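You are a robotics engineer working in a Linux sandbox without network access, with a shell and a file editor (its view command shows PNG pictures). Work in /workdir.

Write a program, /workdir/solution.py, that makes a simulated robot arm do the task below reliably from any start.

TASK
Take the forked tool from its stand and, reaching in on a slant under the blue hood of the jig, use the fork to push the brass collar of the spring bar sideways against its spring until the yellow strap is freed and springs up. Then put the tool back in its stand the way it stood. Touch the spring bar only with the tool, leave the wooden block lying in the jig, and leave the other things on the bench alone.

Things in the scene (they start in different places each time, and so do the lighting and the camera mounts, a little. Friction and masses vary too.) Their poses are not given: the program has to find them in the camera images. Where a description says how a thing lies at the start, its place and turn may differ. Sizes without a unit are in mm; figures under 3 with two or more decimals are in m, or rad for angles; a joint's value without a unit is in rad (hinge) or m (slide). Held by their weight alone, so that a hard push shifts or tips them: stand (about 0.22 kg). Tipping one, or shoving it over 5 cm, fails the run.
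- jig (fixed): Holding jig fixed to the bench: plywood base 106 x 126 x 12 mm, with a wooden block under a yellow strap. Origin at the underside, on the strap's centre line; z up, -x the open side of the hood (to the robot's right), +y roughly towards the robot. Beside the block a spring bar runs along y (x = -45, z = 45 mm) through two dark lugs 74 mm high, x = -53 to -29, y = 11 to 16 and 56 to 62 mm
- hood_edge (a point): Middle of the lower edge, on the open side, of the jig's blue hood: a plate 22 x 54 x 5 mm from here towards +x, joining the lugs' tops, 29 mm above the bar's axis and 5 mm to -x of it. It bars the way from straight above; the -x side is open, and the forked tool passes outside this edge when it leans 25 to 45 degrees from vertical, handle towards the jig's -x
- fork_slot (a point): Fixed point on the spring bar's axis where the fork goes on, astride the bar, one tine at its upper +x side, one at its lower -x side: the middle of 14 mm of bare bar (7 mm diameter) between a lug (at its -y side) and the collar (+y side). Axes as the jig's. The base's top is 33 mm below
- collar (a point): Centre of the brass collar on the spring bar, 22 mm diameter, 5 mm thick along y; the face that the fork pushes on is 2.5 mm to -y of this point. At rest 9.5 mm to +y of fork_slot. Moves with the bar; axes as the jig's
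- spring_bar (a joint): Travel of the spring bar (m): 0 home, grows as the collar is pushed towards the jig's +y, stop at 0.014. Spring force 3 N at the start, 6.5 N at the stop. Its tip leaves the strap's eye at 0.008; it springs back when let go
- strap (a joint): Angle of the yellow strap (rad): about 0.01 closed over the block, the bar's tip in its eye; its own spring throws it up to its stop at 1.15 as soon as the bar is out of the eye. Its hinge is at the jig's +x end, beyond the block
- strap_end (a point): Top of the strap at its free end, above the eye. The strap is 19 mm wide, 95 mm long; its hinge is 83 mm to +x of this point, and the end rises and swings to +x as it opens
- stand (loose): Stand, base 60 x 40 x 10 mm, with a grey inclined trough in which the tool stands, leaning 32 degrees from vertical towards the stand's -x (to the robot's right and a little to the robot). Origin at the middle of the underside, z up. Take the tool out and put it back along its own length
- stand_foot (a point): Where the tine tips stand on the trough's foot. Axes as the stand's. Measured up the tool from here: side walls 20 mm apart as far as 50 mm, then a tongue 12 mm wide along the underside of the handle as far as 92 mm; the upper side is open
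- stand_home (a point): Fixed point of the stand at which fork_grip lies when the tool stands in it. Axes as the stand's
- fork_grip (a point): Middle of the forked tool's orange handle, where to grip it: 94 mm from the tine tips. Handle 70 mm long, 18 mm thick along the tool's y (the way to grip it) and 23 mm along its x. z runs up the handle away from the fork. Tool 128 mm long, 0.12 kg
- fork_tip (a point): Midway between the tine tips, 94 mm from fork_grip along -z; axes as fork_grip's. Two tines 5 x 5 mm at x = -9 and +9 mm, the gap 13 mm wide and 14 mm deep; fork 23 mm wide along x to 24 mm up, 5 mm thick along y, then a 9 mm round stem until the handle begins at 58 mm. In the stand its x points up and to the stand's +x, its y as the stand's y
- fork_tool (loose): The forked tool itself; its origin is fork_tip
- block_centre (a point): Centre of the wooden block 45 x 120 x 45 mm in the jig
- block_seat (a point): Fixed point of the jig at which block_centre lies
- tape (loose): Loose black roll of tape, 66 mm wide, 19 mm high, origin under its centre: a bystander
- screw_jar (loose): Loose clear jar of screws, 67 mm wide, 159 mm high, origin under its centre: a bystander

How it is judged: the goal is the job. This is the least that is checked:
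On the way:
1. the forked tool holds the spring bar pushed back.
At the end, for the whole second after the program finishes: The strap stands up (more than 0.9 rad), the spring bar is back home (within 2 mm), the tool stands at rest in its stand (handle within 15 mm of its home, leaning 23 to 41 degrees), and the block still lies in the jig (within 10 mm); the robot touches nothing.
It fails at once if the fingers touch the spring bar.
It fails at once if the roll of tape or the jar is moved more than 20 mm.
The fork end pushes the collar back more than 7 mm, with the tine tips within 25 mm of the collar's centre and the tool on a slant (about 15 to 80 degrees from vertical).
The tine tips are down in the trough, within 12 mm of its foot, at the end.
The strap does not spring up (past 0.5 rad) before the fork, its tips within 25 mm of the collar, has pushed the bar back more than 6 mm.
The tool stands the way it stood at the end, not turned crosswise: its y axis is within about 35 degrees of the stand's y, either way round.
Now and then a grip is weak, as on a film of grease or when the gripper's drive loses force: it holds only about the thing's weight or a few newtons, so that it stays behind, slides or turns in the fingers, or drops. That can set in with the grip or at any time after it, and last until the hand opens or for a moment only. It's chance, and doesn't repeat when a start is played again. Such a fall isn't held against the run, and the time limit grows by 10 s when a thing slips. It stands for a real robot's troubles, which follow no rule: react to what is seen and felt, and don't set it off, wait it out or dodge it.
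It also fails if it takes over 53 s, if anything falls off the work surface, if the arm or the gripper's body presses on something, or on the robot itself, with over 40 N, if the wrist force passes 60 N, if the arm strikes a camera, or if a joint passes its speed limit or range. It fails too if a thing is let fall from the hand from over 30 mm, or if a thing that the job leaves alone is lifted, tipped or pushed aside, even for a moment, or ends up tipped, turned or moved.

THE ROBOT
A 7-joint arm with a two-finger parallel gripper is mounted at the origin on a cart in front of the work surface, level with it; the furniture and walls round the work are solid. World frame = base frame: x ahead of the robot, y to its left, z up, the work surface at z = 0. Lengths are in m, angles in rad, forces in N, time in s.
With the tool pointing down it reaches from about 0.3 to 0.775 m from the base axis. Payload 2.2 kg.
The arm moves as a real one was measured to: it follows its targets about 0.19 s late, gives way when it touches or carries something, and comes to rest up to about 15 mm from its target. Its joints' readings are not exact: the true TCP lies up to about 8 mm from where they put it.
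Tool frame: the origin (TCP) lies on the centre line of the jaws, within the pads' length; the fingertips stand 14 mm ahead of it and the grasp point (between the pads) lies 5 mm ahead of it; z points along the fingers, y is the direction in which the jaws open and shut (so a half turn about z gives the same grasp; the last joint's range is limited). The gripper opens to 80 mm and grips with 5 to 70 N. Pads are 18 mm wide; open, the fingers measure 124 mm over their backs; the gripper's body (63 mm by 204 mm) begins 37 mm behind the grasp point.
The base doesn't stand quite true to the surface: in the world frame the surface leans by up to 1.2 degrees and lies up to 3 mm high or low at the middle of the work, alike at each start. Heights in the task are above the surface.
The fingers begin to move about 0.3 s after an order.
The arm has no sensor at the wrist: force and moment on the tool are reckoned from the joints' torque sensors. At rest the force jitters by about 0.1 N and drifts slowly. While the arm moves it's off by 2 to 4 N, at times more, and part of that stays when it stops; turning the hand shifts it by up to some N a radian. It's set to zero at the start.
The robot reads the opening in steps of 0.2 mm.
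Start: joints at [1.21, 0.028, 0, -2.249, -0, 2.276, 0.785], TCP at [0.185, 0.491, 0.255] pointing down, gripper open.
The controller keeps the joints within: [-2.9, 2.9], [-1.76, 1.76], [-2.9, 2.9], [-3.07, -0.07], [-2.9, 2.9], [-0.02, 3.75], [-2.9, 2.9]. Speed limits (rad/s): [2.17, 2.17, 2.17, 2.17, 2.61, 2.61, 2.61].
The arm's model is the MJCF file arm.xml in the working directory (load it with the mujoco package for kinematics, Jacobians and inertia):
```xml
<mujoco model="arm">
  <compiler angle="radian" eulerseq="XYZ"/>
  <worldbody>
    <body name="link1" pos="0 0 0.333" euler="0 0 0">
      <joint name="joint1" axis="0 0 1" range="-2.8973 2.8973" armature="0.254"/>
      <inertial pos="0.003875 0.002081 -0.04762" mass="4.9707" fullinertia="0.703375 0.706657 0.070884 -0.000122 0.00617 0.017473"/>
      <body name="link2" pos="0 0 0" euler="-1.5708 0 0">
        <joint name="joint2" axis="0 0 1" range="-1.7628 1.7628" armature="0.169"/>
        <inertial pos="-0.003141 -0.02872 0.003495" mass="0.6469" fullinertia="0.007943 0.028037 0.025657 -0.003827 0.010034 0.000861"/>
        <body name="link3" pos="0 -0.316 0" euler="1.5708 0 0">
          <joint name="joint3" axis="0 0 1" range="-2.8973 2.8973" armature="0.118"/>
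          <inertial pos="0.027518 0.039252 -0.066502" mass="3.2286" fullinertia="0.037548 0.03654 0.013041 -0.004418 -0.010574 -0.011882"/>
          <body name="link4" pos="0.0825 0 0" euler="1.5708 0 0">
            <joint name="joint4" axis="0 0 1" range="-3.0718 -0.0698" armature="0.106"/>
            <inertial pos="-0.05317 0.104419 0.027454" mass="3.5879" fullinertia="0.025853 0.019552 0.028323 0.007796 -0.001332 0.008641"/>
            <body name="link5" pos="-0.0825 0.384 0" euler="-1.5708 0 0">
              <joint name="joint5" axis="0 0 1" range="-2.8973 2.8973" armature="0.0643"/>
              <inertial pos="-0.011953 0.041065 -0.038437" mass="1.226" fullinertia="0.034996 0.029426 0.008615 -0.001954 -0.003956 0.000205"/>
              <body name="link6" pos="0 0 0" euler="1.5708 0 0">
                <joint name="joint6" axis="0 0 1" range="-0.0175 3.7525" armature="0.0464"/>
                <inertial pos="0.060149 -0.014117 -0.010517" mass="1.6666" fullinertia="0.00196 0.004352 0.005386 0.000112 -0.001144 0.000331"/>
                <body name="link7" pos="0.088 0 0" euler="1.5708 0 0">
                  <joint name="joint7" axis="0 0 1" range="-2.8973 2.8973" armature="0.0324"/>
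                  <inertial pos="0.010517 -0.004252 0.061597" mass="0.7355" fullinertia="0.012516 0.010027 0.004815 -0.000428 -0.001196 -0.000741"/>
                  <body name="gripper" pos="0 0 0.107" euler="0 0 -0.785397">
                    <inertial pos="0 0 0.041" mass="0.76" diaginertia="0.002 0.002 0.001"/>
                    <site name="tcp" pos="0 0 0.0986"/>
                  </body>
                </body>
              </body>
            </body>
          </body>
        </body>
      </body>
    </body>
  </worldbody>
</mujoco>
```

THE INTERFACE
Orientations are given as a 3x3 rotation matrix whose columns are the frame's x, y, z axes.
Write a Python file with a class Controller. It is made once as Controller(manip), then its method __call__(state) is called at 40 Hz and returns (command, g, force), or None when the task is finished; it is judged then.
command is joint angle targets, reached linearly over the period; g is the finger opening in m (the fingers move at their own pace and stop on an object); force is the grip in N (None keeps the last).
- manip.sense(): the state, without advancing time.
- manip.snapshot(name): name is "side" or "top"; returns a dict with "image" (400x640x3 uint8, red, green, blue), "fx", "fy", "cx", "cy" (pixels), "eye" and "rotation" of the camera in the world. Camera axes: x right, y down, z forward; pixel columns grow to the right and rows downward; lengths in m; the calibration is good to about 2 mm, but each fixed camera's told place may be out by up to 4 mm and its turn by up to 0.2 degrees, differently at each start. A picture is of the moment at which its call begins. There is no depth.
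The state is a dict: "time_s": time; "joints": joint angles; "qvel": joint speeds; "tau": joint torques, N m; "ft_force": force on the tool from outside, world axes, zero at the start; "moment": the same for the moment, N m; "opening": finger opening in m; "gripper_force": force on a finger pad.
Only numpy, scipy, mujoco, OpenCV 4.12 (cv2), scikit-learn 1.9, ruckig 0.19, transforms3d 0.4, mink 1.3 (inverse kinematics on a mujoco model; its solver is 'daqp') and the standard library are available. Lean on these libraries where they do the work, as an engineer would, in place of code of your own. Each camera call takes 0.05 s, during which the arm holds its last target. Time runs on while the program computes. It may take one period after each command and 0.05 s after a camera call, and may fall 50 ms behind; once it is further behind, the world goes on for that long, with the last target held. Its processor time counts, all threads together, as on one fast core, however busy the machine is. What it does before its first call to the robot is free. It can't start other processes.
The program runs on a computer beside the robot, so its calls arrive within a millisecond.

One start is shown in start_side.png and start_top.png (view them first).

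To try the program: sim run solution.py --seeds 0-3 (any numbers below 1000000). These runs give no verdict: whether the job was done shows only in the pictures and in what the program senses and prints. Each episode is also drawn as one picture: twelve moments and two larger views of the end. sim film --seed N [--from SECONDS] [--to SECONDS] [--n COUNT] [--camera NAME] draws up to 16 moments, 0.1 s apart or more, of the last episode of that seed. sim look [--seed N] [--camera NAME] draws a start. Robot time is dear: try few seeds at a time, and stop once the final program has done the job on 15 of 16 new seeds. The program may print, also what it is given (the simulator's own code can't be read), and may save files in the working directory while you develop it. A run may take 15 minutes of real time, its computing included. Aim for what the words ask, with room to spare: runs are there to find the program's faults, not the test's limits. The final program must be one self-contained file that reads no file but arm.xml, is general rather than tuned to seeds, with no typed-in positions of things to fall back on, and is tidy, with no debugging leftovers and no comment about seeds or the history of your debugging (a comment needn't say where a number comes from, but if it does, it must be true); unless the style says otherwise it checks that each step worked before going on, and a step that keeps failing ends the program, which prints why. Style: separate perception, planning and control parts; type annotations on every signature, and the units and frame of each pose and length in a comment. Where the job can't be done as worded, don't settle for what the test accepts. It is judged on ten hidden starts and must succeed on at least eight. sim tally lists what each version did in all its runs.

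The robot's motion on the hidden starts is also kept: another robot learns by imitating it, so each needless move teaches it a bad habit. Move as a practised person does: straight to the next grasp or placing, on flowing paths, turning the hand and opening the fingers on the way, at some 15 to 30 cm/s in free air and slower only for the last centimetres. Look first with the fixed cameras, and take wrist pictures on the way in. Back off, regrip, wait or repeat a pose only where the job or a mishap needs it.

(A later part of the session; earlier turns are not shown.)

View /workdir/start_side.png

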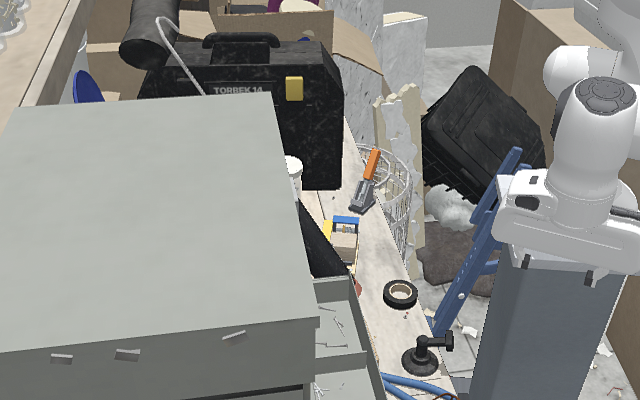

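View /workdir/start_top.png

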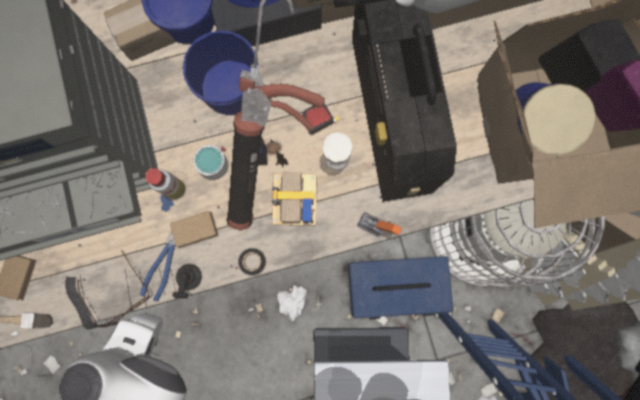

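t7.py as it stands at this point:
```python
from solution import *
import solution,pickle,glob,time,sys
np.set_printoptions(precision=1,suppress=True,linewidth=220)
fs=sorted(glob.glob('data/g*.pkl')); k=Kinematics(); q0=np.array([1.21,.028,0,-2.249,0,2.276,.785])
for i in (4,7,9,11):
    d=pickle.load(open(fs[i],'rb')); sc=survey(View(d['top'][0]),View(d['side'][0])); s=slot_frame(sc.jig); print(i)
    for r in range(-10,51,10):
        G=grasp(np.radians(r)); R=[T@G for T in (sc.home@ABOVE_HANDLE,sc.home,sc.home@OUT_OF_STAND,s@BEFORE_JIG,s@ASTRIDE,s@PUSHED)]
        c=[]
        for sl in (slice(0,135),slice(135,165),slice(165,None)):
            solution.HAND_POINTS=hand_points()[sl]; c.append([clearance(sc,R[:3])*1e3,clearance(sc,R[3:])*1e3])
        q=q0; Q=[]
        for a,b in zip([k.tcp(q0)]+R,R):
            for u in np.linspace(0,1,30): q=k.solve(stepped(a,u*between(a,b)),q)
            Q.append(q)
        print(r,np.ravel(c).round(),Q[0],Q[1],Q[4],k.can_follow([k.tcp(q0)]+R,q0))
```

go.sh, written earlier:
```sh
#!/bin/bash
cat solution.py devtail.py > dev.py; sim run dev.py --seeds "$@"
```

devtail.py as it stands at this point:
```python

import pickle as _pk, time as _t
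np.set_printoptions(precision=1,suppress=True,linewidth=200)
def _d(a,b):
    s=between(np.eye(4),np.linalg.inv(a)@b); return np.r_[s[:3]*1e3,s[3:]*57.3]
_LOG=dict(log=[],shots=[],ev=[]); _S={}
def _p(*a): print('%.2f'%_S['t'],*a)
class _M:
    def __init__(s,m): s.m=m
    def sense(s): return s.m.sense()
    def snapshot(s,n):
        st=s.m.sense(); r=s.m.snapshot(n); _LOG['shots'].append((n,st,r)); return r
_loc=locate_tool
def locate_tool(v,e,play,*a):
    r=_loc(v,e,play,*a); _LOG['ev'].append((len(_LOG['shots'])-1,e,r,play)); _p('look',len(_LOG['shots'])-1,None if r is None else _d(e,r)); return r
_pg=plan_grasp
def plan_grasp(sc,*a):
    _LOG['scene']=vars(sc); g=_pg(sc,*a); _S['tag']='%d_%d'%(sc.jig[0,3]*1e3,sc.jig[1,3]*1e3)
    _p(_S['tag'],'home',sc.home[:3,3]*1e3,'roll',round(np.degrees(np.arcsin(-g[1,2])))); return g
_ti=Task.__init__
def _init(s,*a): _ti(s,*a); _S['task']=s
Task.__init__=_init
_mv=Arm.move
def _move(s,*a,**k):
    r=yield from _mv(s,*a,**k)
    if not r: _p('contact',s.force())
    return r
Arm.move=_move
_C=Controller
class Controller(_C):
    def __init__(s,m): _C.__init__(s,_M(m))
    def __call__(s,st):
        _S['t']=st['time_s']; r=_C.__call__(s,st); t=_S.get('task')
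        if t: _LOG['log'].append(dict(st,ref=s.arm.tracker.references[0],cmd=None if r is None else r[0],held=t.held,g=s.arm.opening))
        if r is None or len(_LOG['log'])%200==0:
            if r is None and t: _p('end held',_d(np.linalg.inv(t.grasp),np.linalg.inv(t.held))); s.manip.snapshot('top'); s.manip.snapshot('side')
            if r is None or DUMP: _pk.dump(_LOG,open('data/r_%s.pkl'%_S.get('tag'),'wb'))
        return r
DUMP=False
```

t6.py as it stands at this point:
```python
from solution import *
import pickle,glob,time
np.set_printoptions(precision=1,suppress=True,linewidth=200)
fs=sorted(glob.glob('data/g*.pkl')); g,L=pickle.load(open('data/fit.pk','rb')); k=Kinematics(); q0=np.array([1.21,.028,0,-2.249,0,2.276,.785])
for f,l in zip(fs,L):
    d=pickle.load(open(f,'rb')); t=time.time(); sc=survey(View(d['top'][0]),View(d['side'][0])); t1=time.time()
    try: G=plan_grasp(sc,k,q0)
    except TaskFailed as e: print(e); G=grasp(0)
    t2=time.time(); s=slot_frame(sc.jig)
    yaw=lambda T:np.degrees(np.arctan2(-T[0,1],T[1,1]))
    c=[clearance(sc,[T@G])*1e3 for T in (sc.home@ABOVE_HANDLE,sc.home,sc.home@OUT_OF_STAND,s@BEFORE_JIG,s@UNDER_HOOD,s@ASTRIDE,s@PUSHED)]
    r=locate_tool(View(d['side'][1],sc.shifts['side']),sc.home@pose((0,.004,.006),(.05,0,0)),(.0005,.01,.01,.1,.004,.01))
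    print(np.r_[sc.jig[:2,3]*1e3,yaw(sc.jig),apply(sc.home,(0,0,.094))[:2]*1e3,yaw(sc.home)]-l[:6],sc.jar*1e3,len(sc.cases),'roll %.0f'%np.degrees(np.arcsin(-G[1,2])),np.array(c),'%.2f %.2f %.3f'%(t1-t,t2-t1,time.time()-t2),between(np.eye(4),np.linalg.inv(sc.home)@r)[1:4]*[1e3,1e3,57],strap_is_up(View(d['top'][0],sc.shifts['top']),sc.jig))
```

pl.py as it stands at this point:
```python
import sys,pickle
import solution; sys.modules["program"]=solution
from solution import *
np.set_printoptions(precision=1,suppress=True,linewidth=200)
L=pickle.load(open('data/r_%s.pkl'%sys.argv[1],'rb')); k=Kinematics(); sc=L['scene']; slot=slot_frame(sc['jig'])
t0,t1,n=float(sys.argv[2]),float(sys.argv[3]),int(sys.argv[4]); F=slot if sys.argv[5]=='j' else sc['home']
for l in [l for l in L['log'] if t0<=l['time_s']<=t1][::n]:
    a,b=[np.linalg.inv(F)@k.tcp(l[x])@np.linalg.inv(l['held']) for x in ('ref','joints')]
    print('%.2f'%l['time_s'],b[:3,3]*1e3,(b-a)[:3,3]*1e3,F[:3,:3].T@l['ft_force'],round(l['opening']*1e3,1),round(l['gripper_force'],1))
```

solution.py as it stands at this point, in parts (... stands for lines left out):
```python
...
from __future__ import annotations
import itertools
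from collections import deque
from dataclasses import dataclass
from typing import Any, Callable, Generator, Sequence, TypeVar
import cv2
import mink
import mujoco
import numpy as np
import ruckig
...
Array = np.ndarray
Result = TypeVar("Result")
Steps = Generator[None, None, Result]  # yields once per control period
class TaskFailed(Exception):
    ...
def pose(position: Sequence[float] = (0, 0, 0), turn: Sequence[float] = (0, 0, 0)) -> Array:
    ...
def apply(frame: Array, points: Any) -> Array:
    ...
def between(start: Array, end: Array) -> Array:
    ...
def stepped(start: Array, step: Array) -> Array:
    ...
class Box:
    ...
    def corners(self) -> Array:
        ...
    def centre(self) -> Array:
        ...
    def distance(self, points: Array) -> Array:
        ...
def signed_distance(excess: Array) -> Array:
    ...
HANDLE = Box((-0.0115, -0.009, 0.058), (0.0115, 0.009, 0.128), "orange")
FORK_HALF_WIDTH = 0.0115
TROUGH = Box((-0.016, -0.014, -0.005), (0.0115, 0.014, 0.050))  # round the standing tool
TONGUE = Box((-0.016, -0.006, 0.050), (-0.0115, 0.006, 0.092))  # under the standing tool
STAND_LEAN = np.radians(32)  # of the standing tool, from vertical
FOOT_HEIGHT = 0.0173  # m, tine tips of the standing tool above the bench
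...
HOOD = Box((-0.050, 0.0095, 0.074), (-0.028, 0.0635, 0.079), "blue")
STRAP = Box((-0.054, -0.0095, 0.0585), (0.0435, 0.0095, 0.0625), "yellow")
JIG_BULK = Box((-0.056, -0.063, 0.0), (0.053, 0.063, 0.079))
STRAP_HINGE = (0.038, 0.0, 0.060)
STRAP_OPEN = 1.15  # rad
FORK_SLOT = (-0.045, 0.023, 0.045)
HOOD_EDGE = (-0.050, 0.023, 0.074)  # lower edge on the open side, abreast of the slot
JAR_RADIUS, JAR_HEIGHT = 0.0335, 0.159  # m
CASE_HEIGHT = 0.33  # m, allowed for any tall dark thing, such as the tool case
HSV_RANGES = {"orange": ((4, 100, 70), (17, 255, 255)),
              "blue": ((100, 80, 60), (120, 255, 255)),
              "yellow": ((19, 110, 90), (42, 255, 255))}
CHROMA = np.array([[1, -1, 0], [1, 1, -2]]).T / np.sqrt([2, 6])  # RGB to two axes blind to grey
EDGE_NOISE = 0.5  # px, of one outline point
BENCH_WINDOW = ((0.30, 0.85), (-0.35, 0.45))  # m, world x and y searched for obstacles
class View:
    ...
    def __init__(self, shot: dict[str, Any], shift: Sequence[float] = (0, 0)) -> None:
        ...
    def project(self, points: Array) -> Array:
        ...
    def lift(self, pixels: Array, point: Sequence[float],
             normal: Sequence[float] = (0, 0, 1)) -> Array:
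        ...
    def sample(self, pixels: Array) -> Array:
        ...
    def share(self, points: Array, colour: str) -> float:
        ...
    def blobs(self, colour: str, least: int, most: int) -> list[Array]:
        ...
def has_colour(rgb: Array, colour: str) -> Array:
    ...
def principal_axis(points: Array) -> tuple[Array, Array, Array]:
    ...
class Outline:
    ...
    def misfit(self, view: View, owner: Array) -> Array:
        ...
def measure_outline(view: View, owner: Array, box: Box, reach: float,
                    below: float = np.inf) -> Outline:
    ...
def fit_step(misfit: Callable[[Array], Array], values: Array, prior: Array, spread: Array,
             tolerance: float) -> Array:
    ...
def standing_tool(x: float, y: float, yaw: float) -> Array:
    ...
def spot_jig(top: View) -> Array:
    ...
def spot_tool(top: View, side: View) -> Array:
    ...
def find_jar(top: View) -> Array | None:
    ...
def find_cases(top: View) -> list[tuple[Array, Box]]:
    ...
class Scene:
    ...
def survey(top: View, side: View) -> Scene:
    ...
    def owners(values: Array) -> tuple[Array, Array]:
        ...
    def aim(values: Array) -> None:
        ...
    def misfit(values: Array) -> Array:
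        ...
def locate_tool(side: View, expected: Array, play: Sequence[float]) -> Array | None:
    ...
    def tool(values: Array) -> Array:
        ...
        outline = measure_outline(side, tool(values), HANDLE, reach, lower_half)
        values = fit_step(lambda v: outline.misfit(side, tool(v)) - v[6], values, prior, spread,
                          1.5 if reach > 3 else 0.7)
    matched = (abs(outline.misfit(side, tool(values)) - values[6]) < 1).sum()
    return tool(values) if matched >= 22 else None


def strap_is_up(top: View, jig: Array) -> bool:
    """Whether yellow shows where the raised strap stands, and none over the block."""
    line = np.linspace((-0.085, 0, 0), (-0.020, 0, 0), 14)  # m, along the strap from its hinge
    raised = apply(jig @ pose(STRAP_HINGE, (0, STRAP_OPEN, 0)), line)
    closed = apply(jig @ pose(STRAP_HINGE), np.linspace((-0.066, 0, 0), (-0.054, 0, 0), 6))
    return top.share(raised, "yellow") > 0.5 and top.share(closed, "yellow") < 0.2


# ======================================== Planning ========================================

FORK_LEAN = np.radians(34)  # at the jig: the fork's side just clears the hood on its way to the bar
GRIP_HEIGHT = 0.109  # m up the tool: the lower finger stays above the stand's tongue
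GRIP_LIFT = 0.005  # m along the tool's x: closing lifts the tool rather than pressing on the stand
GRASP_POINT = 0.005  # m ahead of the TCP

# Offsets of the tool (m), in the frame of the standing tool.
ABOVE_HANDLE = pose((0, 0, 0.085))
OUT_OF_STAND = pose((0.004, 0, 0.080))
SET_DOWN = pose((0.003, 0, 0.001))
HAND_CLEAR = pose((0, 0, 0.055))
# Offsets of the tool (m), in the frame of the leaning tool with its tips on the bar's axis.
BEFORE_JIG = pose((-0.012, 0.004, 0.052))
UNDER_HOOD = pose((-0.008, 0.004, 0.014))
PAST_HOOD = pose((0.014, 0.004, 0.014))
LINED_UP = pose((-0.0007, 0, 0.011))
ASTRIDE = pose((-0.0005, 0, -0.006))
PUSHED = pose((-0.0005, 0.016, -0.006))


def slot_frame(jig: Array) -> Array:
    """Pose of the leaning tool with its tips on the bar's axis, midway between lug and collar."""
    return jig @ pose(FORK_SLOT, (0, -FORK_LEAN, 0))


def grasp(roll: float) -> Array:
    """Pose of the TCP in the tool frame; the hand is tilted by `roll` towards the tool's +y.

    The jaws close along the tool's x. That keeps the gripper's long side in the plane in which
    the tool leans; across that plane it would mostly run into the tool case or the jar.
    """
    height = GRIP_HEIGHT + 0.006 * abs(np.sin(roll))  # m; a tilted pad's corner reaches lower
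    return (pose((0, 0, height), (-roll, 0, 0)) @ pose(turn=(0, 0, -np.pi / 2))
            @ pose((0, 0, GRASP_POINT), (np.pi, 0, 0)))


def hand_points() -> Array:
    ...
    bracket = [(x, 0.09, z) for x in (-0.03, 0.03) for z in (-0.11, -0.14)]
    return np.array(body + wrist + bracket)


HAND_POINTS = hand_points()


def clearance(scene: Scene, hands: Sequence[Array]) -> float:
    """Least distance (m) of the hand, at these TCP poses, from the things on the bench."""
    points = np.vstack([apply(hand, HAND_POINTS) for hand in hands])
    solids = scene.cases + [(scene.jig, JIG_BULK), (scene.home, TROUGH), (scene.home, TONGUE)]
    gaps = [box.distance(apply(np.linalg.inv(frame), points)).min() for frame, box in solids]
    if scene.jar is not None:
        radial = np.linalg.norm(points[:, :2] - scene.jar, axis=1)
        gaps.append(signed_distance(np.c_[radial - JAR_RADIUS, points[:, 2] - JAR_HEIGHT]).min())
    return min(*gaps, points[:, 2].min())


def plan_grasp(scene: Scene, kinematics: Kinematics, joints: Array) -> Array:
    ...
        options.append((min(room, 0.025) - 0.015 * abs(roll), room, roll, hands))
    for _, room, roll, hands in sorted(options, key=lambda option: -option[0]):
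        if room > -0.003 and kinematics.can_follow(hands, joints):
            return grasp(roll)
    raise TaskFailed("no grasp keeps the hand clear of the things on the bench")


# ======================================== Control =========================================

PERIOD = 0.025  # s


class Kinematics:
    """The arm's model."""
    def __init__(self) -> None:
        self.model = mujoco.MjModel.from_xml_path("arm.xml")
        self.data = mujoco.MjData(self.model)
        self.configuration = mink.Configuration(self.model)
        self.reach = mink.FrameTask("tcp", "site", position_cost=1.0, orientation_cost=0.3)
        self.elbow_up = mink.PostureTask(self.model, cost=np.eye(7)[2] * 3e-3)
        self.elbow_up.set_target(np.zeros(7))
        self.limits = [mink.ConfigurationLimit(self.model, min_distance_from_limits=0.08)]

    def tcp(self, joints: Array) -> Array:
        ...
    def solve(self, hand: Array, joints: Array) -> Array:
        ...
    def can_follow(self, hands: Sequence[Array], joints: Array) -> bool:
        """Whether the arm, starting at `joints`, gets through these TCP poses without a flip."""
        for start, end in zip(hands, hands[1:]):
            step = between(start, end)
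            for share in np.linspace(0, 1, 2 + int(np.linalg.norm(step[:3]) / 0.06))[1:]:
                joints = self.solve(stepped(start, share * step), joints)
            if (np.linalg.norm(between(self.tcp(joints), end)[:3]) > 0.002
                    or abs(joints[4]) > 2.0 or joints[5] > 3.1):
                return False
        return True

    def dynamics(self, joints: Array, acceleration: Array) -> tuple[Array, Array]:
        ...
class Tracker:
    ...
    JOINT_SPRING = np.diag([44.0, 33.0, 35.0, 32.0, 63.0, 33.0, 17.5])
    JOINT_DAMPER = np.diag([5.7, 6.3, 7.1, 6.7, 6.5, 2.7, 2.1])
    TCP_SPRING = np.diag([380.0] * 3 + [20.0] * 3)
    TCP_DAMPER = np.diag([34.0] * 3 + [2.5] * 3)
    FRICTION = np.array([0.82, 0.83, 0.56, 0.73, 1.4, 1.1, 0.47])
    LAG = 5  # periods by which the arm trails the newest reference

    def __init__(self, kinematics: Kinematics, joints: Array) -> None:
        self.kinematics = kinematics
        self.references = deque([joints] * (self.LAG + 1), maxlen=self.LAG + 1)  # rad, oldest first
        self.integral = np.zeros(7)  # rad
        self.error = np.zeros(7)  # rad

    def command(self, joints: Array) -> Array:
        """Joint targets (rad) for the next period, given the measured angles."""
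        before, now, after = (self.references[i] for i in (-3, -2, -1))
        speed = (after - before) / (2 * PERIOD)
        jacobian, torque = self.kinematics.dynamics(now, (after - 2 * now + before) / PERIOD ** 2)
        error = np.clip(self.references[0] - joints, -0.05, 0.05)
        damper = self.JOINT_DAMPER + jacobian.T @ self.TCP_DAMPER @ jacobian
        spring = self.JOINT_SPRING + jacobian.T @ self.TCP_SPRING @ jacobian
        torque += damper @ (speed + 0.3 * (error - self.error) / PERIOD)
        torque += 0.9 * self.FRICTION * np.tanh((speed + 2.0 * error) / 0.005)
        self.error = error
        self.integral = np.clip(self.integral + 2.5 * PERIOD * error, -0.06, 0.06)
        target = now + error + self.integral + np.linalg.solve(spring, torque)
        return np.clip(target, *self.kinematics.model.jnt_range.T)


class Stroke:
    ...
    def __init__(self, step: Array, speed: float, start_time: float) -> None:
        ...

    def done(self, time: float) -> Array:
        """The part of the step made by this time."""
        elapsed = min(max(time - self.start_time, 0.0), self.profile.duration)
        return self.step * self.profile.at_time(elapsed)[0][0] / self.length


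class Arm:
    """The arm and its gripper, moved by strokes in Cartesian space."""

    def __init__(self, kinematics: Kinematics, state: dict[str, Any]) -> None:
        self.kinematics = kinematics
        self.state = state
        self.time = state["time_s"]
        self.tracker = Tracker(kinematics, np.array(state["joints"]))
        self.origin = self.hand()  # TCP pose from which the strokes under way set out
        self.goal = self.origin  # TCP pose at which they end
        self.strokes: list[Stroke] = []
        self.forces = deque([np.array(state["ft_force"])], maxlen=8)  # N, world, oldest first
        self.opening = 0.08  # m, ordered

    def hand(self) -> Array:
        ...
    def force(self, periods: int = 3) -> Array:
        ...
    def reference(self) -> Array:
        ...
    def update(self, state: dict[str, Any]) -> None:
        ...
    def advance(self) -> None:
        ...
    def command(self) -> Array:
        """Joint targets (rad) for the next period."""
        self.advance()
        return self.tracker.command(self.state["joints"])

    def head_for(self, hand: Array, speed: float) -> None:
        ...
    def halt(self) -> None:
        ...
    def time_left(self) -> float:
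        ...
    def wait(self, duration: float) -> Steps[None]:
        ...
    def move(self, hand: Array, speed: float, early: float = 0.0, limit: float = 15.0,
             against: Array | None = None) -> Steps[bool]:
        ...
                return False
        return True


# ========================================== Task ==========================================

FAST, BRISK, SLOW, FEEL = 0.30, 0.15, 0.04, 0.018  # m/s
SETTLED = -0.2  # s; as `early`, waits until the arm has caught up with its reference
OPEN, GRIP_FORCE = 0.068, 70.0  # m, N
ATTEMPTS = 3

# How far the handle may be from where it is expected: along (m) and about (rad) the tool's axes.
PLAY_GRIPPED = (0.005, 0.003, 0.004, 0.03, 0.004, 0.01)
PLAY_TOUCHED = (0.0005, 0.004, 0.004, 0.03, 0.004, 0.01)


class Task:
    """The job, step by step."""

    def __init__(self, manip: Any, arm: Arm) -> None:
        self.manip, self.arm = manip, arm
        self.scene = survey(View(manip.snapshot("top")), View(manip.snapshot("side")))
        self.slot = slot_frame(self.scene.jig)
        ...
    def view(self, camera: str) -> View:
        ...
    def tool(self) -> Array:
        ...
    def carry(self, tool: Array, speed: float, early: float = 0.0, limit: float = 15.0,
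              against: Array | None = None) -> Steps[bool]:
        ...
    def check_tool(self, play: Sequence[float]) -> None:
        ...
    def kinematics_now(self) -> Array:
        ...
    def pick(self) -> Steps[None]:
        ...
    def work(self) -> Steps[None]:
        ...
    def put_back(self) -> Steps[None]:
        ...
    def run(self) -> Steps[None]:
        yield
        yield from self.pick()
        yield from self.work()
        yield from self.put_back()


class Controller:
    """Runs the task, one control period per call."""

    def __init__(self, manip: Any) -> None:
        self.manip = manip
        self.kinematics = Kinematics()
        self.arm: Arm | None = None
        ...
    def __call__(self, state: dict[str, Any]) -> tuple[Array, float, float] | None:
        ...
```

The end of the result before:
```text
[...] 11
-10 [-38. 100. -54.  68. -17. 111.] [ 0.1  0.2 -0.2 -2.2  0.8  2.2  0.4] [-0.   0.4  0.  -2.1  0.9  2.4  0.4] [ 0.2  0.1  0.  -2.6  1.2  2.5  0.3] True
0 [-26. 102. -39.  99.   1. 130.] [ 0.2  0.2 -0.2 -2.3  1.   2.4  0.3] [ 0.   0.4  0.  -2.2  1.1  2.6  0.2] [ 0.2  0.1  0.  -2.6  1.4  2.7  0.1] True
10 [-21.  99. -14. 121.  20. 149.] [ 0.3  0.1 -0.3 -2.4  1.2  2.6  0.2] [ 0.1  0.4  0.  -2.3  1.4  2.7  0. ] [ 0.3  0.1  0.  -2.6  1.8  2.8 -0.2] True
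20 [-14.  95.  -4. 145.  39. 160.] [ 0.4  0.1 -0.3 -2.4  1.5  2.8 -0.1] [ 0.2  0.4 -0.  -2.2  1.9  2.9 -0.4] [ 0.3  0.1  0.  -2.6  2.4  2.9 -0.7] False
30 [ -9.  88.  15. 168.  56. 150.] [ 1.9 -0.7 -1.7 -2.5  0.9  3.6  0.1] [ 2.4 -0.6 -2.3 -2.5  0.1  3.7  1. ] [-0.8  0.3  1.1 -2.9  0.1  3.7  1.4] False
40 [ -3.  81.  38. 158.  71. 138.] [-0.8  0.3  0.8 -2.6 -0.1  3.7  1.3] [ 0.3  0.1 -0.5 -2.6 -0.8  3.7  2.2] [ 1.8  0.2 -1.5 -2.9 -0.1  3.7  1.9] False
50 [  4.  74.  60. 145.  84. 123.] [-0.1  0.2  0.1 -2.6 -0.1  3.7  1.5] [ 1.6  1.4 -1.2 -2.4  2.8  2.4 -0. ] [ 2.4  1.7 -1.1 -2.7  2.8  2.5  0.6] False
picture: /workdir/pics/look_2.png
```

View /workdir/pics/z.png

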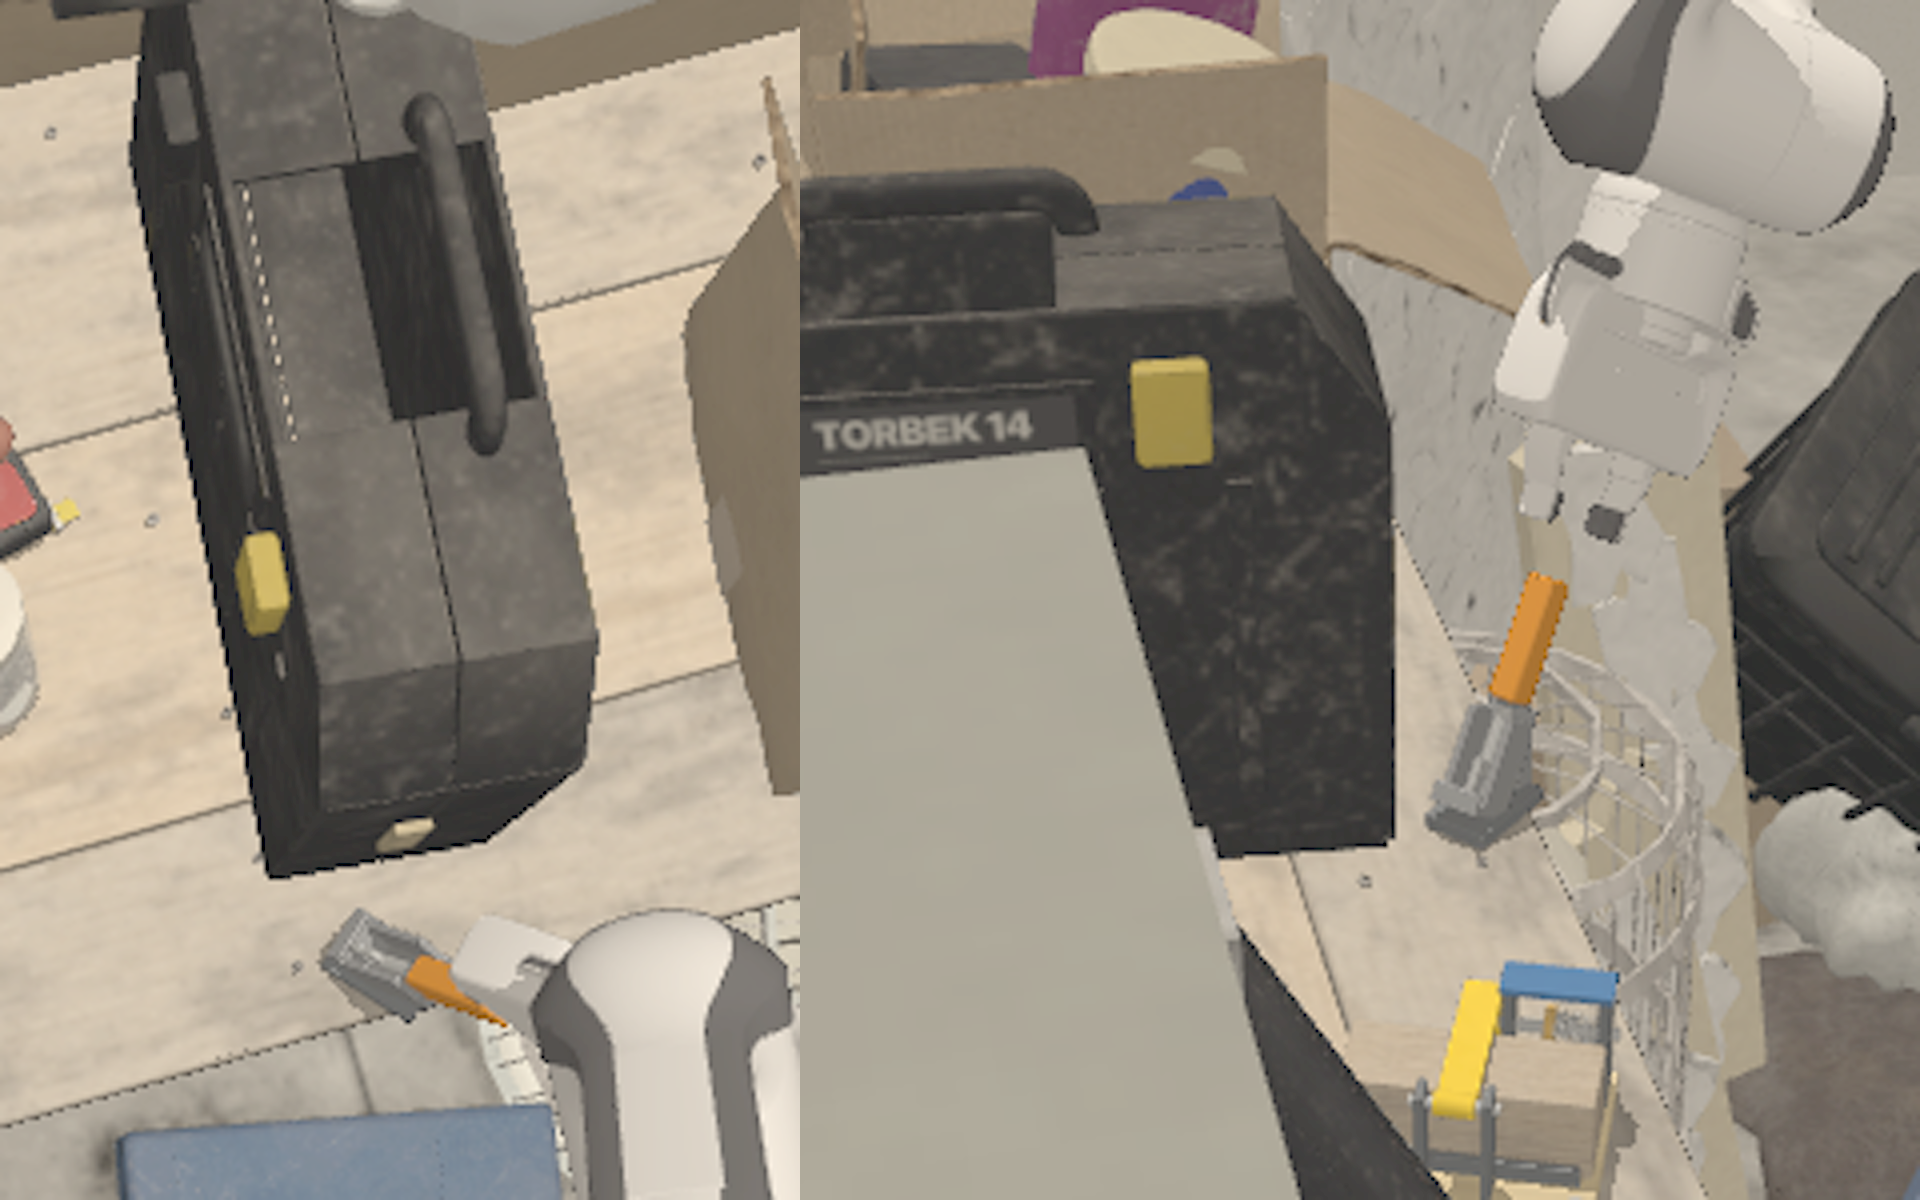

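```bash
cd /workdir; python - <<'E'
s=open('solution.py').read()
def rep(a,b):
    global s
    assert s.count(a)==1,(a,s.count(a)); s=s.replace(a,b)
def section(a,b,new):
    global s
    i=s.index(a); j=s.index(b,i); s=s[:i]+new+s[j:]
section('def slot_frame','def grasp(','''def slot_frame(jig: Array, tilt: float) -> Array:
    """Pose of the leaning tool with its tips on the bar's axis, midway between lug and collar.

    `tilt` (rad) leans the handle a little along the bar, towards the jig's +y.
    """
    return jig @ pose(FORK_SLOT, (0, -FORK_LEAN, 0)) @ pose(turn=(-tilt, 0, 0))


''')
section('def clearance','# ======================================== Control','''def clearance(scene: Scene, route: Sequence[Array]) -> float:
    """Least distance (m) of the hand from the things on the bench, on its way through TCP poses."""
    points = np.vstack([apply(stepped(start, share * between(start, end)), HAND_POINTS)
                        for start, end in zip(route, route[1:]) for share in (0.5, 0.8, 1)])
    solids = scene.cases + [(scene.jig, JIG_BULK), (scene.home, TROUGH), (scene.home, TONGUE)]
    gaps = [box.distance(apply(np.linalg.inv(frame), points)).min() for frame, box in solids]
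    if scene.jar is not None:
        radial = np.linalg.norm(points[:, :2] - scene.jar, axis=1)
        gaps.append(signed_distance(np.c_[radial - JAR_RADIUS, points[:, 2] - JAR_HEIGHT]).min())
    return min(*gaps, points[:, 2].min())


@dataclass
class Plan:
    """How the tool is held, and how it stands at both ends of its way."""
    grasp: Array  # pose of the TCP in the tool frame
    twist: float  # rad, by which the fingers turn the tool about its length in the trough
    slot: Array  # as `slot_frame` gives it


def make_plan(scene: Scene, kinematics: Kinematics, joints: Array) -> Plan:
    """The plainest way of holding the tool that leaves the hand room and is within reach."""
    start = kinematics.tcp(joints)
    options = []
    for roll in np.radians([0, 5, 10, 15, -7, -15]):
        hand = grasp(roll)
        at_stand, at_jig = {}, {}
        for twist in np.radians([0, 12, 24]):
            rest = scene.home @ pose(turn=(0, 0, -twist))
            route = [start] + [rest @ offset @ hand for offset in (ABOVE_HANDLE, np.eye(4))]
            at_stand[twist] = route, clearance(scene, route)
            if at_stand[twist][1] > AMPLE_ROOM:
                break
        for tilt in np.radians([0, 5]):
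            route = [scene.home @ OUT_OF_STAND @ hand] + [
                slot_frame(scene.jig, tilt) @ offset @ hand
                for offset in (BEFORE_JIG, UNDER_HOOD, ASTRIDE, PUSHED)]
            at_jig[tilt] = route, clearance(scene, route)
            if at_jig[tilt][1] > AMPLE_ROOM:
                break
        for twist, tilt in itertools.product(at_stand, at_jig):
            (first, first_room), (second, second_room) = at_stand[twist], at_jig[tilt]
            room = min(first_room, second_room, AMPLE_ROOM)
            merit = room - 0.015 * abs(roll) - 0.04 * twist - 0.05 * tilt
            options.append((merit, room, first + second,
                            Plan(hand, -twist, slot_frame(scene.jig, tilt))))
    for _, room, route, plan in sorted(options, key=lambda option: -option[0]):
        if room > -0.003 and kinematics.can_follow(route, joints):
            return plan
    raise TaskFailed("no grasp keeps the hand clear of the things on the bench")


''')
rep('GRASP_POINT = 0.005  # m ahead of the TCP\n','GRASP_POINT = 0.005  # m ahead of the TCP\nAMPLE_ROOM = 0.022  # m between the hand and other things\n')
rep('cost=np.eye(7)[2] * 3e-3','cost=np.eye(7)[2] * 3e-2')
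rep('abs(joints[4]) > 2.0 or joints[5] > 3.1','abs(joints[4]) > 2.3 or joints[5] > 3.0')
rep('''    def command(self, joints: Array) -> Array:
        """Joint targets (rad) for the next period, given the measured angles."""''','''    def command(self, joints: Array, wrench: Array) -> Array:
        """Joint targets (rad) for the next period, given the measured angles.

        `wrench` is what the hand is to exert on the world (N and N m about the TCP, world axes).
        """''')
rep("        torque += damper @ (speed","        torque += jacobian.T @ wrench + damper @ (speed")
rep("        self.opening = 0.08  # m, ordered\n","        self.opening = 0.08  # m, ordered\n        self.load: Callable[[Array], Array] = no_load  # wrench to exert at a TCP pose\n")
rep('return self.tracker.command(self.state["joints"])','return self.tracker.command(self.state["joints"], self.load(self.reference()))')
rep('class Arm:','''def no_load(hand: Array) -> Array:
    """The wrench that the hand exerts in free air, whatever its pose."""
    return np.zeros(6)


class Arm:''')
section('class Task:','class Controller:','''class Mishap(Exception):
    """A step went wrong in a way that taking the tool afresh may mend."""


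class ToolLost(Mishap):
    """The tool is no longer between the fingers."""


class Task:
    """The job, step by step."""

    def __init__(self, manip: Any, arm: Arm) -> None:
        self.manip, self.arm = manip, arm
        self.scene = survey(View(manip.snapshot("top")), View(manip.snapshot("side")))
        self.plan = make_plan(self.scene, arm.kinematics, np.array(arm.state["joints"]))
        self.twist = pose(turn=(0, 0, self.plan.twist))
        self.held = self.plan.grasp  # TCP in the tool frame, as last measured
        self.strap_free = False

    def view(self, camera: str) -> View:
        """A new picture, with the camera's aim corrected."""
        return View(self.manip.snapshot(camera), self.scene.shifts[camera])

    def tool(self) -> Array:
        """Pose of the held tool."""
        return self.arm.hand() @ np.linalg.inv(self.held)

    def carry(self, tool: Array, speed: float, early: float = 0.0, limit: float = 15.0,
              against: Array | None = None) -> Steps[bool]:
        """`Arm.move`, with the pose given for the held tool, which must stay in the fingers."""
        moving = self.arm.move(tool @ self.held, speed, early, limit, against)
        while self.arm.state["opening"] > GRIPPED[0]:
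            try:
                yield next(moving)
            except StopIteration as end:
                return end.value
        raise ToolLost("the tool slipped out of the fingers")

    def measure_grip(self, play: Sequence[float]) -> float:
        """Measure how the tool sits in the hand; return how far (m) its tips were off."""
        hand = self.arm.kinematics.tcp(self.manip.sense()["joints"])
        expected = hand @ np.linalg.inv(self.held)
        side = self.view("side")
        seen = locate_tool(side, expected, PLAY_SLIPPED)
        if seen is None:
            raise ToolLost("the handle is not to be seen at the fingers")
        shift = np.linalg.norm(seen[:3, 3] - expected[:3, 3])
        if shift < SLIP:
            seen = locate_tool(side, expected, play)
        self.held = np.linalg.inv(seen) @ hand
        return shift

    def pick(self, tool: Array) -> Steps[None]:
        """Grip the tool, which stands at this pose."""
        arm, hand = self.arm, self.twist @ self.plan.grasp
        arm.opening = OPEN
        lift = GRIP_LIFT + 0.012 * abs(self.plan.twist)  # m; a twisted handle needs room to roll
        if not (yield from arm.move(tool @ ABOVE_HANDLE @ hand, FAST, 0.45, 20)):
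            raise TaskFailed("the arm met something on its way to the tool")
        if not (yield from arm.move(tool @ pose((lift, 0, 0)) @ hand, BRISK, 0.2, 7)):
            raise ToolLost("the hand met something at the handle")
        arm.opening = 0.0
        deadline = arm.time + 1.3
        while arm.time < deadline and arm.state["gripper_force"] < 0.7 * GRIP_FORCE:
            yield
        yield from arm.wait(0.075)
        self.held = self.plan.grasp
        if not GRIPPED[0] < arm.state["opening"] < GRIPPED[1] or arm.time > deadline:
            raise ToolLost("the fingers did not close firmly on the handle")

    def bring_to_jig(self) -> Steps[None]:
        """Draw the tool out of its stand and take it to the open side of the hood."""
        out = self.scene.home @ OUT_OF_STAND @ self.twist
        if not (yield from self.carry(out, BRISK, 0.25)):
            raise Mishap("the tool stuck in its stand")
        if not (yield from self.carry(self.plan.slot @ BEFORE_JIG, FAST, 0.1)):
            raise TaskFailed("the arm met something on its way to the jig")
        if self.measure_grip(PLAY_GRIPPED) > BAD_SLIP:
            raise Mishap("the tool slipped on the way to the jig")

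    def put_fork_on(self) -> Steps[None]:
        """Lay the fork's side against the hood's edge and slide it from there over the bar.

        The side camera looks along the tool's x, so that direction has to be felt.
        """
        slot = self.plan.slot
        if not (yield from self.carry(slot @ UNDER_HOOD, 0.1, -0.1, 5)):
            raise Mishap("the fork met something on its way under the hood")
        if (yield from self.carry(slot @ PAST_HOOD, FEEL, 0, 3.0, -slot[:3, 0])):
            raise Mishap("the fork did not meet the hood's edge")
        edge = apply(np.linalg.inv(self.tool()) @ self.scene.jig, HOOD_EDGE)
        self.held = pose((FORK_HALF_WIDTH - edge[0], 0, 0)) @ self.held
        self.measure_grip(PLAY_TOUCHED)
        yield from self.carry(slot @ LINED_UP, SLOW, 0.1)
        if not (yield from self.carry(slot @ ASTRIDE, SLOW, 0.0, 5, slot[:3, 2])):
            raise Mishap("the fork did not go over the bar")

    def spring_load(self, hand: Array) -> Array:
        """The wrench that holds the bar's spring when the TCP has this pose."""
        tips = (hand @ np.linalg.inv(self.held))[:3, 3]
        along = self.scene.jig[:3, 1]
        travel = (tips - self.plan.slot[:3, 3]) @ along - FORK_GAP
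        force = along * np.interp(travel, (-0.001, 0.001, 0.014), (0.0, 3.5, 7.0))
        return np.r_[force, np.cross(tips - hand[:3, 3], force)]

    def push_collar(self) -> Steps[None]:
        """Push the collar back until the strap is up, and let the bar come home again."""
        slot = self.plan.slot
        self.arm.load = self.spring_load
        for pushed in (PUSHED, PUSHED_HOME):
            yield from self.carry(slot @ pushed, 0.025, -0.3, 12)
            self.strap_free = strap_is_up(self.view("top"), self.scene.jig)
            if self.strap_free:
                break
        self.view("side")
        yield from self.carry(slot @ ASTRIDE, SLOW, 0.0)
        self.arm.load = no_load
        if not self.strap_free:
            raise Mishap("the strap stayed down")

    def leave_jig(self) -> Steps[None]:
        """Draw the fork out along its length, if it is in the jig."""
        slot = self.plan.slot
        tips = apply(np.linalg.inv(slot), self.tool()[:3, 3])
        if np.linalg.norm(tips) < 0.045:
            self.measure_grip(PLAY_TOUCHED)
            if tips[2] < LINED_UP[2, 3] - 0.005:
                yield from self.carry(slot @ LINED_UP, 0.08, 0.2)
            yield from self.carry(slot @ BEFORE_JIG, BRISK, 0.25)

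    def put_back(self) -> Steps[None]:
        """Slide the tool down into its stand."""
        home = self.scene.home
        if not (yield from self.carry(home @ OUT_OF_STAND @ self.twist, FAST, 0.1)):
            raise TaskFailed("the arm met something on its way to the stand")
        self.measure_grip(PLAY_TOUCHED)
        yield from self.carry(home @ SET_DOWN @ self.twist, 0.1, 0.05, 4.5, home[:3, 2])
        if apply(np.linalg.inv(home), self.tool()[:3, 3])[2] > 0.015:
            raise TaskFailed("the tool did not go down into its stand")

    def let_go(self) -> Steps[Array]:
        """Open the fingers, draw the hand back, and return the pose at which the tool stands."""
        arm = self.arm
        arm.halt()
        arm.load = no_load
        arm.opening = OPEN
        deadline = arm.time + 1.2
        while arm.time < deadline and arm.state["opening"] < 0.042:
            yield
        if apply(np.linalg.inv(self.scene.home), self.tool()[:3, 3])[2] < HAND_CLEAR[2, 3]:
            yield from arm.move(self.scene.home @ HAND_CLEAR @ self.twist @ self.held, BRISK, -0.1)
        tool = locate_tool(self.view("side"), self.scene.home, PLAY_SLIPPED)
        if tool is None:
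            raise TaskFailed("the tool is not in its stand")
        return tool

    def run(self) -> Steps[None]:
        """The whole job; after a mishap the tool is set down and taken afresh."""
        tool = self.scene.home
        yield
        for _ in range(ATTEMPTS):
            try:
                yield from self.pick(tool)
                try:
                    if not self.strap_free:
                        yield from self.bring_to_jig()
                        yield from self.put_fork_on()
                        yield from self.push_collar()
                except ToolLost:
                    raise
                except Mishap as mishap:
                    print(f"Mishap: {mishap}.")
                yield from self.leave_jig()
                yield from self.put_back()
            except ToolLost as mishap:
                print(f"Mishap: {mishap}.")
            tool = yield from self.let_go()
            if self.strap_free and is_home(tool, self.scene.home):
                return
        raise TaskFailed(f"the job was not done after {ATTEMPTS} attempts")


''')
rep('PUSHED = pose((-0.0005, 0.016, -0.006))\n','PUSHED = pose((-0.0005, FORK_GAP + 0.011, -0.006))\nPUSHED_HOME = pose((-0.0005, FORK_GAP + 0.0145, -0.006))\n')
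rep('GRIP_HEIGHT = 0.109','FORK_GAP = 0.0045  # m between the collar and the fork in the middle of the slot\nGRIP_HEIGHT = 0.109')
rep('ATTEMPTS = 3\n','GRIPPED = (0.0200, 0.0250)  # m, openings between which the handle lies flat in the fingers\nSLIP, BAD_SLIP = 0.008, 0.014  # m, shifts of the tine tips in the hand\nATTEMPTS = 3\n')
rep('PLAY_TOUCHED = (','PLAY_SLIPPED = (0.0005, 0.02, 0.02, 0.3, 0.004, 0.01)\nPLAY_TOUCHED = (')
rep('SETTLED = -0.2  # s; as `early`, waits until the arm has caught up with its reference\n','')
rep('def strap_is_up','''def is_home(tool: Array, home: Array) -> bool:
    """Whether a tool at this pose has its tips on the stand's foot and its handle on the tongue."""
    offsets = apply(np.linalg.inv(home) @ tool, [(0, 0, 0), HANDLE.centre()]) - [(0, 0, 0), HANDLE.centre()]
    return bool((np.linalg.norm(offsets, axis=1) < 0.010).all())


def strap_is_up''')
open('solution.py','w').write(s)
d=open('devtail.py').read()
i=d.index('_pg=plan'); j=d.index('_ti=Task')
d=d[:i]+'''_pg=make_plan
def make_plan(sc,*a):
    _LOG['scene']=vars(sc); _S['tag']='%d_%d'%(sc.jig[0,3]*1e3,sc.jig[1,3]*1e3); _p(_S['tag'],'home',sc.home[:3,3]*1e3); p=_pg(sc,*a); _LOG['slot']=p.slot
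    _p('roll',round(np.degrees(np.arcsin(-p.grasp[1,2]))),'twist',round(p.twist*57.3),'tilt',round(57.3*p.slot[:3,2]@sc.jig[:3,1])); return p
'''+d[j:]
d=d.replace('t.grasp','t.plan.grasp').replace("_p('look',len(_LOG['shots'])-1,None if r is None else _d(e,r)); return r","(play is not PLAY_SLIPPED or r is None or abs(_d(e,r)).max()>3) and _p('look' if play is not PLAY_SLIPPED else 'wide',len(_LOG['shots'])-1,None if r is None else _d(e,r)); return r")
d=d.replace("DUMP=False","DUMP=True").replace("%200==0","%100000==0")
open('devtail.py','w').write(d)
E
sed -i "s/slot=slot_frame(sc\['jig'\])/slot=L['slot']/" pl.py
cat > t6.py <<'E'
from solution import *
import pickle,glob,time
np.set_printoptions(precision=1,suppress=True,linewidth=200)
fs=sorted(glob.glob('data/g*.pkl')); k=Kinematics(); q0=np.array([1.21,.028,0,-2.249,0,2.276,.785])
for f in fs:
    d=pickle.load(open(f,'rb')); t=time.time(); sc=survey(View(d['top'][0]),View(d['side'][0])); t1=time.time()
    try: p=make_plan(sc,k,q0)
    except TaskFailed as e: print(e); continue
    t2=time.time(); s=p.slot; G=p.grasp; h=sc.home@pose(turn=(0,0,p.twist))
    c=[clearance(sc,[T@G]*2)*1e3 for T in (h@ABOVE_HANDLE,h,h@OUT_OF_STAND,s@BEFORE_JIG,s@UNDER_HOOD,s@ASTRIDE,s@PUSHED)]
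    print(sc.jig[:2,3]*1e3,'roll',round(np.degrees(np.arcsin(-p.grasp[1,2]))),'twist',round(p.twist*57.3),'tilt',round(57.3*p.slot[:3,2]@sc.jig[:3,1]),np.array(c),'%.2f %.2f'%(t1-t,t2-t1))
E
python t6.py
```

```text
[565.3 202.7] roll 10 twist 0 tilt 0 [34.3 31.4 33.1 29.8 32.6 33.5 40.7] 0.26 0.07
[486.1 209.8] roll 0 twist 0 tilt 0 [60.4 29.8 56.4 53.4 53.2 50.1 65.3] 0.21 0.05
[477.2 149.6] roll 0 twist 0 tilt 0 [55.8 24.9 51.7 73.3 60.6 62.5 74.9] 0.22 0.07
[530.1 220.1] roll 0 twist 0 tilt 0 [56.8 44.8 56.7 49.5 49.6 35.2 34.8] 0.30 0.06
[570.8 208.3] roll 15 twist 0 tilt 0 [89.3 54.4 88.  24.7 28.6 27.6 20.7] 0.27 0.08
[480.8 221.1] roll 0 twist 0 tilt 0 [40.9 34.2 40.2 79.9 56.5 39.1 51.1] 0.24 0.07
[509.3 117.2] roll 0 twist 0 tilt 0 [54.4 27.7 50.9 76.  59.4 53.2 67.7] 0.25 0.05
[597.5 188.3] roll 15 twist 0 tilt 5 [68.6 54.4 67.6 56.8 25.8 15.9 16.9] 0.24 0.09
[480.7 207.5] roll 0 twist 0 tilt 0 [67.1 32.6 62.6 64.9 59.3 54.4 63. ] 0.26 0.07
[569.4  87.1] roll 0 twist 0 tilt 5 [70.6 34.3 65.9 34.8 27.  18.5 18.9] 0.25 0.06
[546.2 215.1] roll 10 twist 0 tilt 0 [29.4 27.8 29.2 32.  38.9 39.5 43.2] 0.20 0.07
no grasp keeps the hand clear of the things on the bench
[521.6 163. ] roll 10 twist 0 tilt 0 [31.7 20.9 29.  74.8 58.7 40.8 52.5] 0.22 0.06
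[492.8 200.3] roll 0 twist 0 tilt 0 [45.7 40.2 45.2 89.7 62.2 43.2 53.3] 0.25 0.05
[527.5 226.1] roll 15 twist 0 tilt 0 [21.4 19.6 21.7 55.3 59.2 46.2 55. ] 0.19 0.08
[574.7 199.1] roll 0 twist 0 tilt 0 [59.5 45.1 57.7 44.  42.4 22.3 23.2] 0.22 0.06
```

```bash
cd /workdir; sed -i 's/\[0, 5, 10, 15, -7, -15\]/[0, 5, 10, 15, 20, 25, -7, -15]/; s/abs(joints\[4\]) > 2.3 or joints\[5\] > 3.0/abs(joints[4]) > 2.75 or joints[5] > 3.05/' solution.py; python t6.py | sed -n '5p;8p;12p;15p'; python t7.py 2>&1 | head -0; ./go.sh 0-3
```

```text
[570.8 208.3] roll 15 twist 0 tilt 0 [89.3 54.4 88.  24.7 28.6 27.6 20.7] 0.17 0.06
[597.5 188.3] roll 25 twist 0 tilt 0 [76.4 53.9 75.4 46.5 20.6 15.5 16.3] 0.20 0.06
no grasp keeps the hand clear of the things on the bench
[527.5 226.1] roll 20 twist 0 tilt 0 [25.3 23.6 25.8 58.9 62.8 49.4 58.6] 0.20 0.07
seed 0: ran (17.1 s, 0.15 s of it while the program computed)
  peaks (forces smoothed over 0.04 s; joint_speed as a share of its limit): {'wrist_N': 5.13, 'joint_speed': 0.46}
  printed:
    0.00 565_202 home [529.4 100.   16.4]
    0.00 roll 10 twist 0 tilt 0
    5.55 look 2 [ 1.3 -1.7 -2.9  0.2  0.   0.1]
    7.33 contact [ 3.3 -7.2 -2.6]
    7.33 look 3 [-0.   0.1  0.2  0.3  0.   0. ]
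    11.18 look 7 [-0.  -0.6  0.3 -0.   0.  -0. ]
    12.90 look 8 [-0.   1.1  0.2  0.4  0.   0.1]
    15.65 end held [ 0.2 -1.1 -2.2  0.8  0.1  0.2]
seed 1: ran (36.65 s, 0.2 s of it while the program computed)
  peaks (forces smoothed over 0.04 s; joint_speed as a share of its limit): {'wrist_N': 6.61, 'joint_speed': 0.43}
  printed:
    0.00 486_209 home [489.  -61.   18.1]
    0.00 roll 0 twist 0 tilt 0
    6.53 wide 2 [-0.  -6.4 -2.2 -2.2  0.   0. ]
    6.53 look 2 [ 0.9 -5.3 -2.2 -1.5 -0.   0. ]
    8.35 contact [-4.2 -3.5 -4.4]
    8.35 look 3 [-0.   0.7  0.1  0.5  0.   0.1]
    Mishap: the strap stayed down.
    12.22 look 7 [ 0.  -1.2  0.2 -0.4 -0.   0.1]
    14.45 look 8 [-0.  -0.4 -0.1  0.3  0.   0.1]
    17.20 wide 9 [-0.   4.3 -2.6  1.1  0.   0.1]
    Mishap: the tool slipped out of the fingers.
    21.07 wide 10 [-0.  -1.2 -9.3  1.6  0.   0.1]
    25.00 wide 11 [-0.   3.5  0.1  0.2  0.   0.1]
    25.00 look 11 [-1.1  3.4  0.2  0.2  0.   0.1]
    26.35 contact [-4.1 -3.1 -4.2]
    26.35 look 12 [-0.   1.9  0.4  0.9  0.   0. ]
    Mishap: the strap stayed down.
    30.25 look 16 [-0.   0.5  0.3  0.3  0.   0. ]
    32.48 look 17 [-0.   1.3 -0.7 -0.3  0.   0.1]
    35.20 wide 18 [-0.   0.9 -3.3  0.2  0.   0.2]
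    Stopped: the job was not done after 3 attempts.
    35.20 end held [7.2 7.2 0.3 1.1 0.  0.3]
seed 2: ran (17.31 s, 0.16 s of it while the program computed)
  peaks (forces smoothed over 0.04 s; joint_speed as a share of its limit): {'wrist_N': 5.48, 'joint_speed': 0.37}
  printed:
    0.00 530_220 home [489.3 118.   15.8]
    0.00 roll 0 twist 0 tilt 0
    5.53 look 2 [ 0.1 -1.5 -2.   0.   0.   0.2]
    7.51 contact [-3.3 -3.9 -4.7]
    7.51 look 3 [-0.  -0.  -0.   0.1  0.   0.2]
    11.41 look 7 [-0.   0.2  0.   0.3  0.   0.2]
    13.13 look 8 [-0.  -1.8 -0.5 -0.8 -0.   0.2]
    15.86 wide 9 [-0.   3.1 -1.4  0.4  0.   0.1]
    15.86 end held [-2.1 -3.1 -2.4 -0.4  0.   0.8]
seed 3: ran (46.71 s, 0.11 s of it while the program computed)
  peaks (forces smoothed over 0.04 s; joint_speed as a share of its limit): {'wrist_N': 6.5, 'joint_speed': 0.43}
  printed:
    0.00 477_149 home [493.2 -60.   18.1]
    0.00 roll 0 twist 0 tilt 0
    6.28 look 2 [-0.2 -0.7 -2.  -0.2 -0.   0.1]
    8.18 contact [-1.1 -5.5 -4.7]
    8.18 look 3 [-0.  -0.9  0.  -0.6  0.   0.1]
    Mishap: the strap stayed down.
    12.06 look 7 [-0.  -1.3 -0.1 -0.8 -0.   0.1]
    14.13 wide 8 [ 0.   4.6  0.8  5.2 -0.   0.1]
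    14.13 look 8 [-0.   0.3  0.5  1.9  0.   0.1]
    20.66 look 10 [-0.8  2.  -0.9  0.8  0.   0.1]
    22.51 contact [-1.3 -4.9 -4.4]
    22.51 look 11 [-0.  -0.7 -0.2 -0.5  0.   0.1]
    Mishap: the strap stayed down.
    26.38 look 15 [-0.  -0.9 -0.3 -0.5 -0.   0.1]
    28.46 look 16 [-0.  -0.9  0.5  0.8  0.   0.1]
    31.21 wide 17 [-0.   0.  -3.2 -0.3  0.   0.1]
    34.98 look 18 [-1.   0.1 -2.6 -0.6  0.   0.1]
    36.53 contact [-1.4 -4.  -4.3]
    36.53 look 19 [-0.   0.6  0.1 -0.4  0.   0.1]
    Mishap: the strap stayed down.
    40.43 look 23 [-0.  -0.4 -0.  -0.2  0.   0.1]
    42.51 look 24 [-0.   0.3  0.4  1.   0.   0.1]
    45.26 wide 25 [-0.  -2.4 -3.3 -0.9  0.   0. ]
    Stopped: the job was not done after 3 attempts.
    45.26 end held [ 2.5  0.6 -2.2 -0.2  0.   0.4]
seed 0 drawn, picture: /workdir/pics/film_24_0.png
seed 1 drawn, picture: /workdir/pics/film_24_1.png
seed 2 drawn, picture: /workdir/pics/film_24_2.png
seed 3 drawn, picture: /workdir/pics/film_24_3.png
4 run
```

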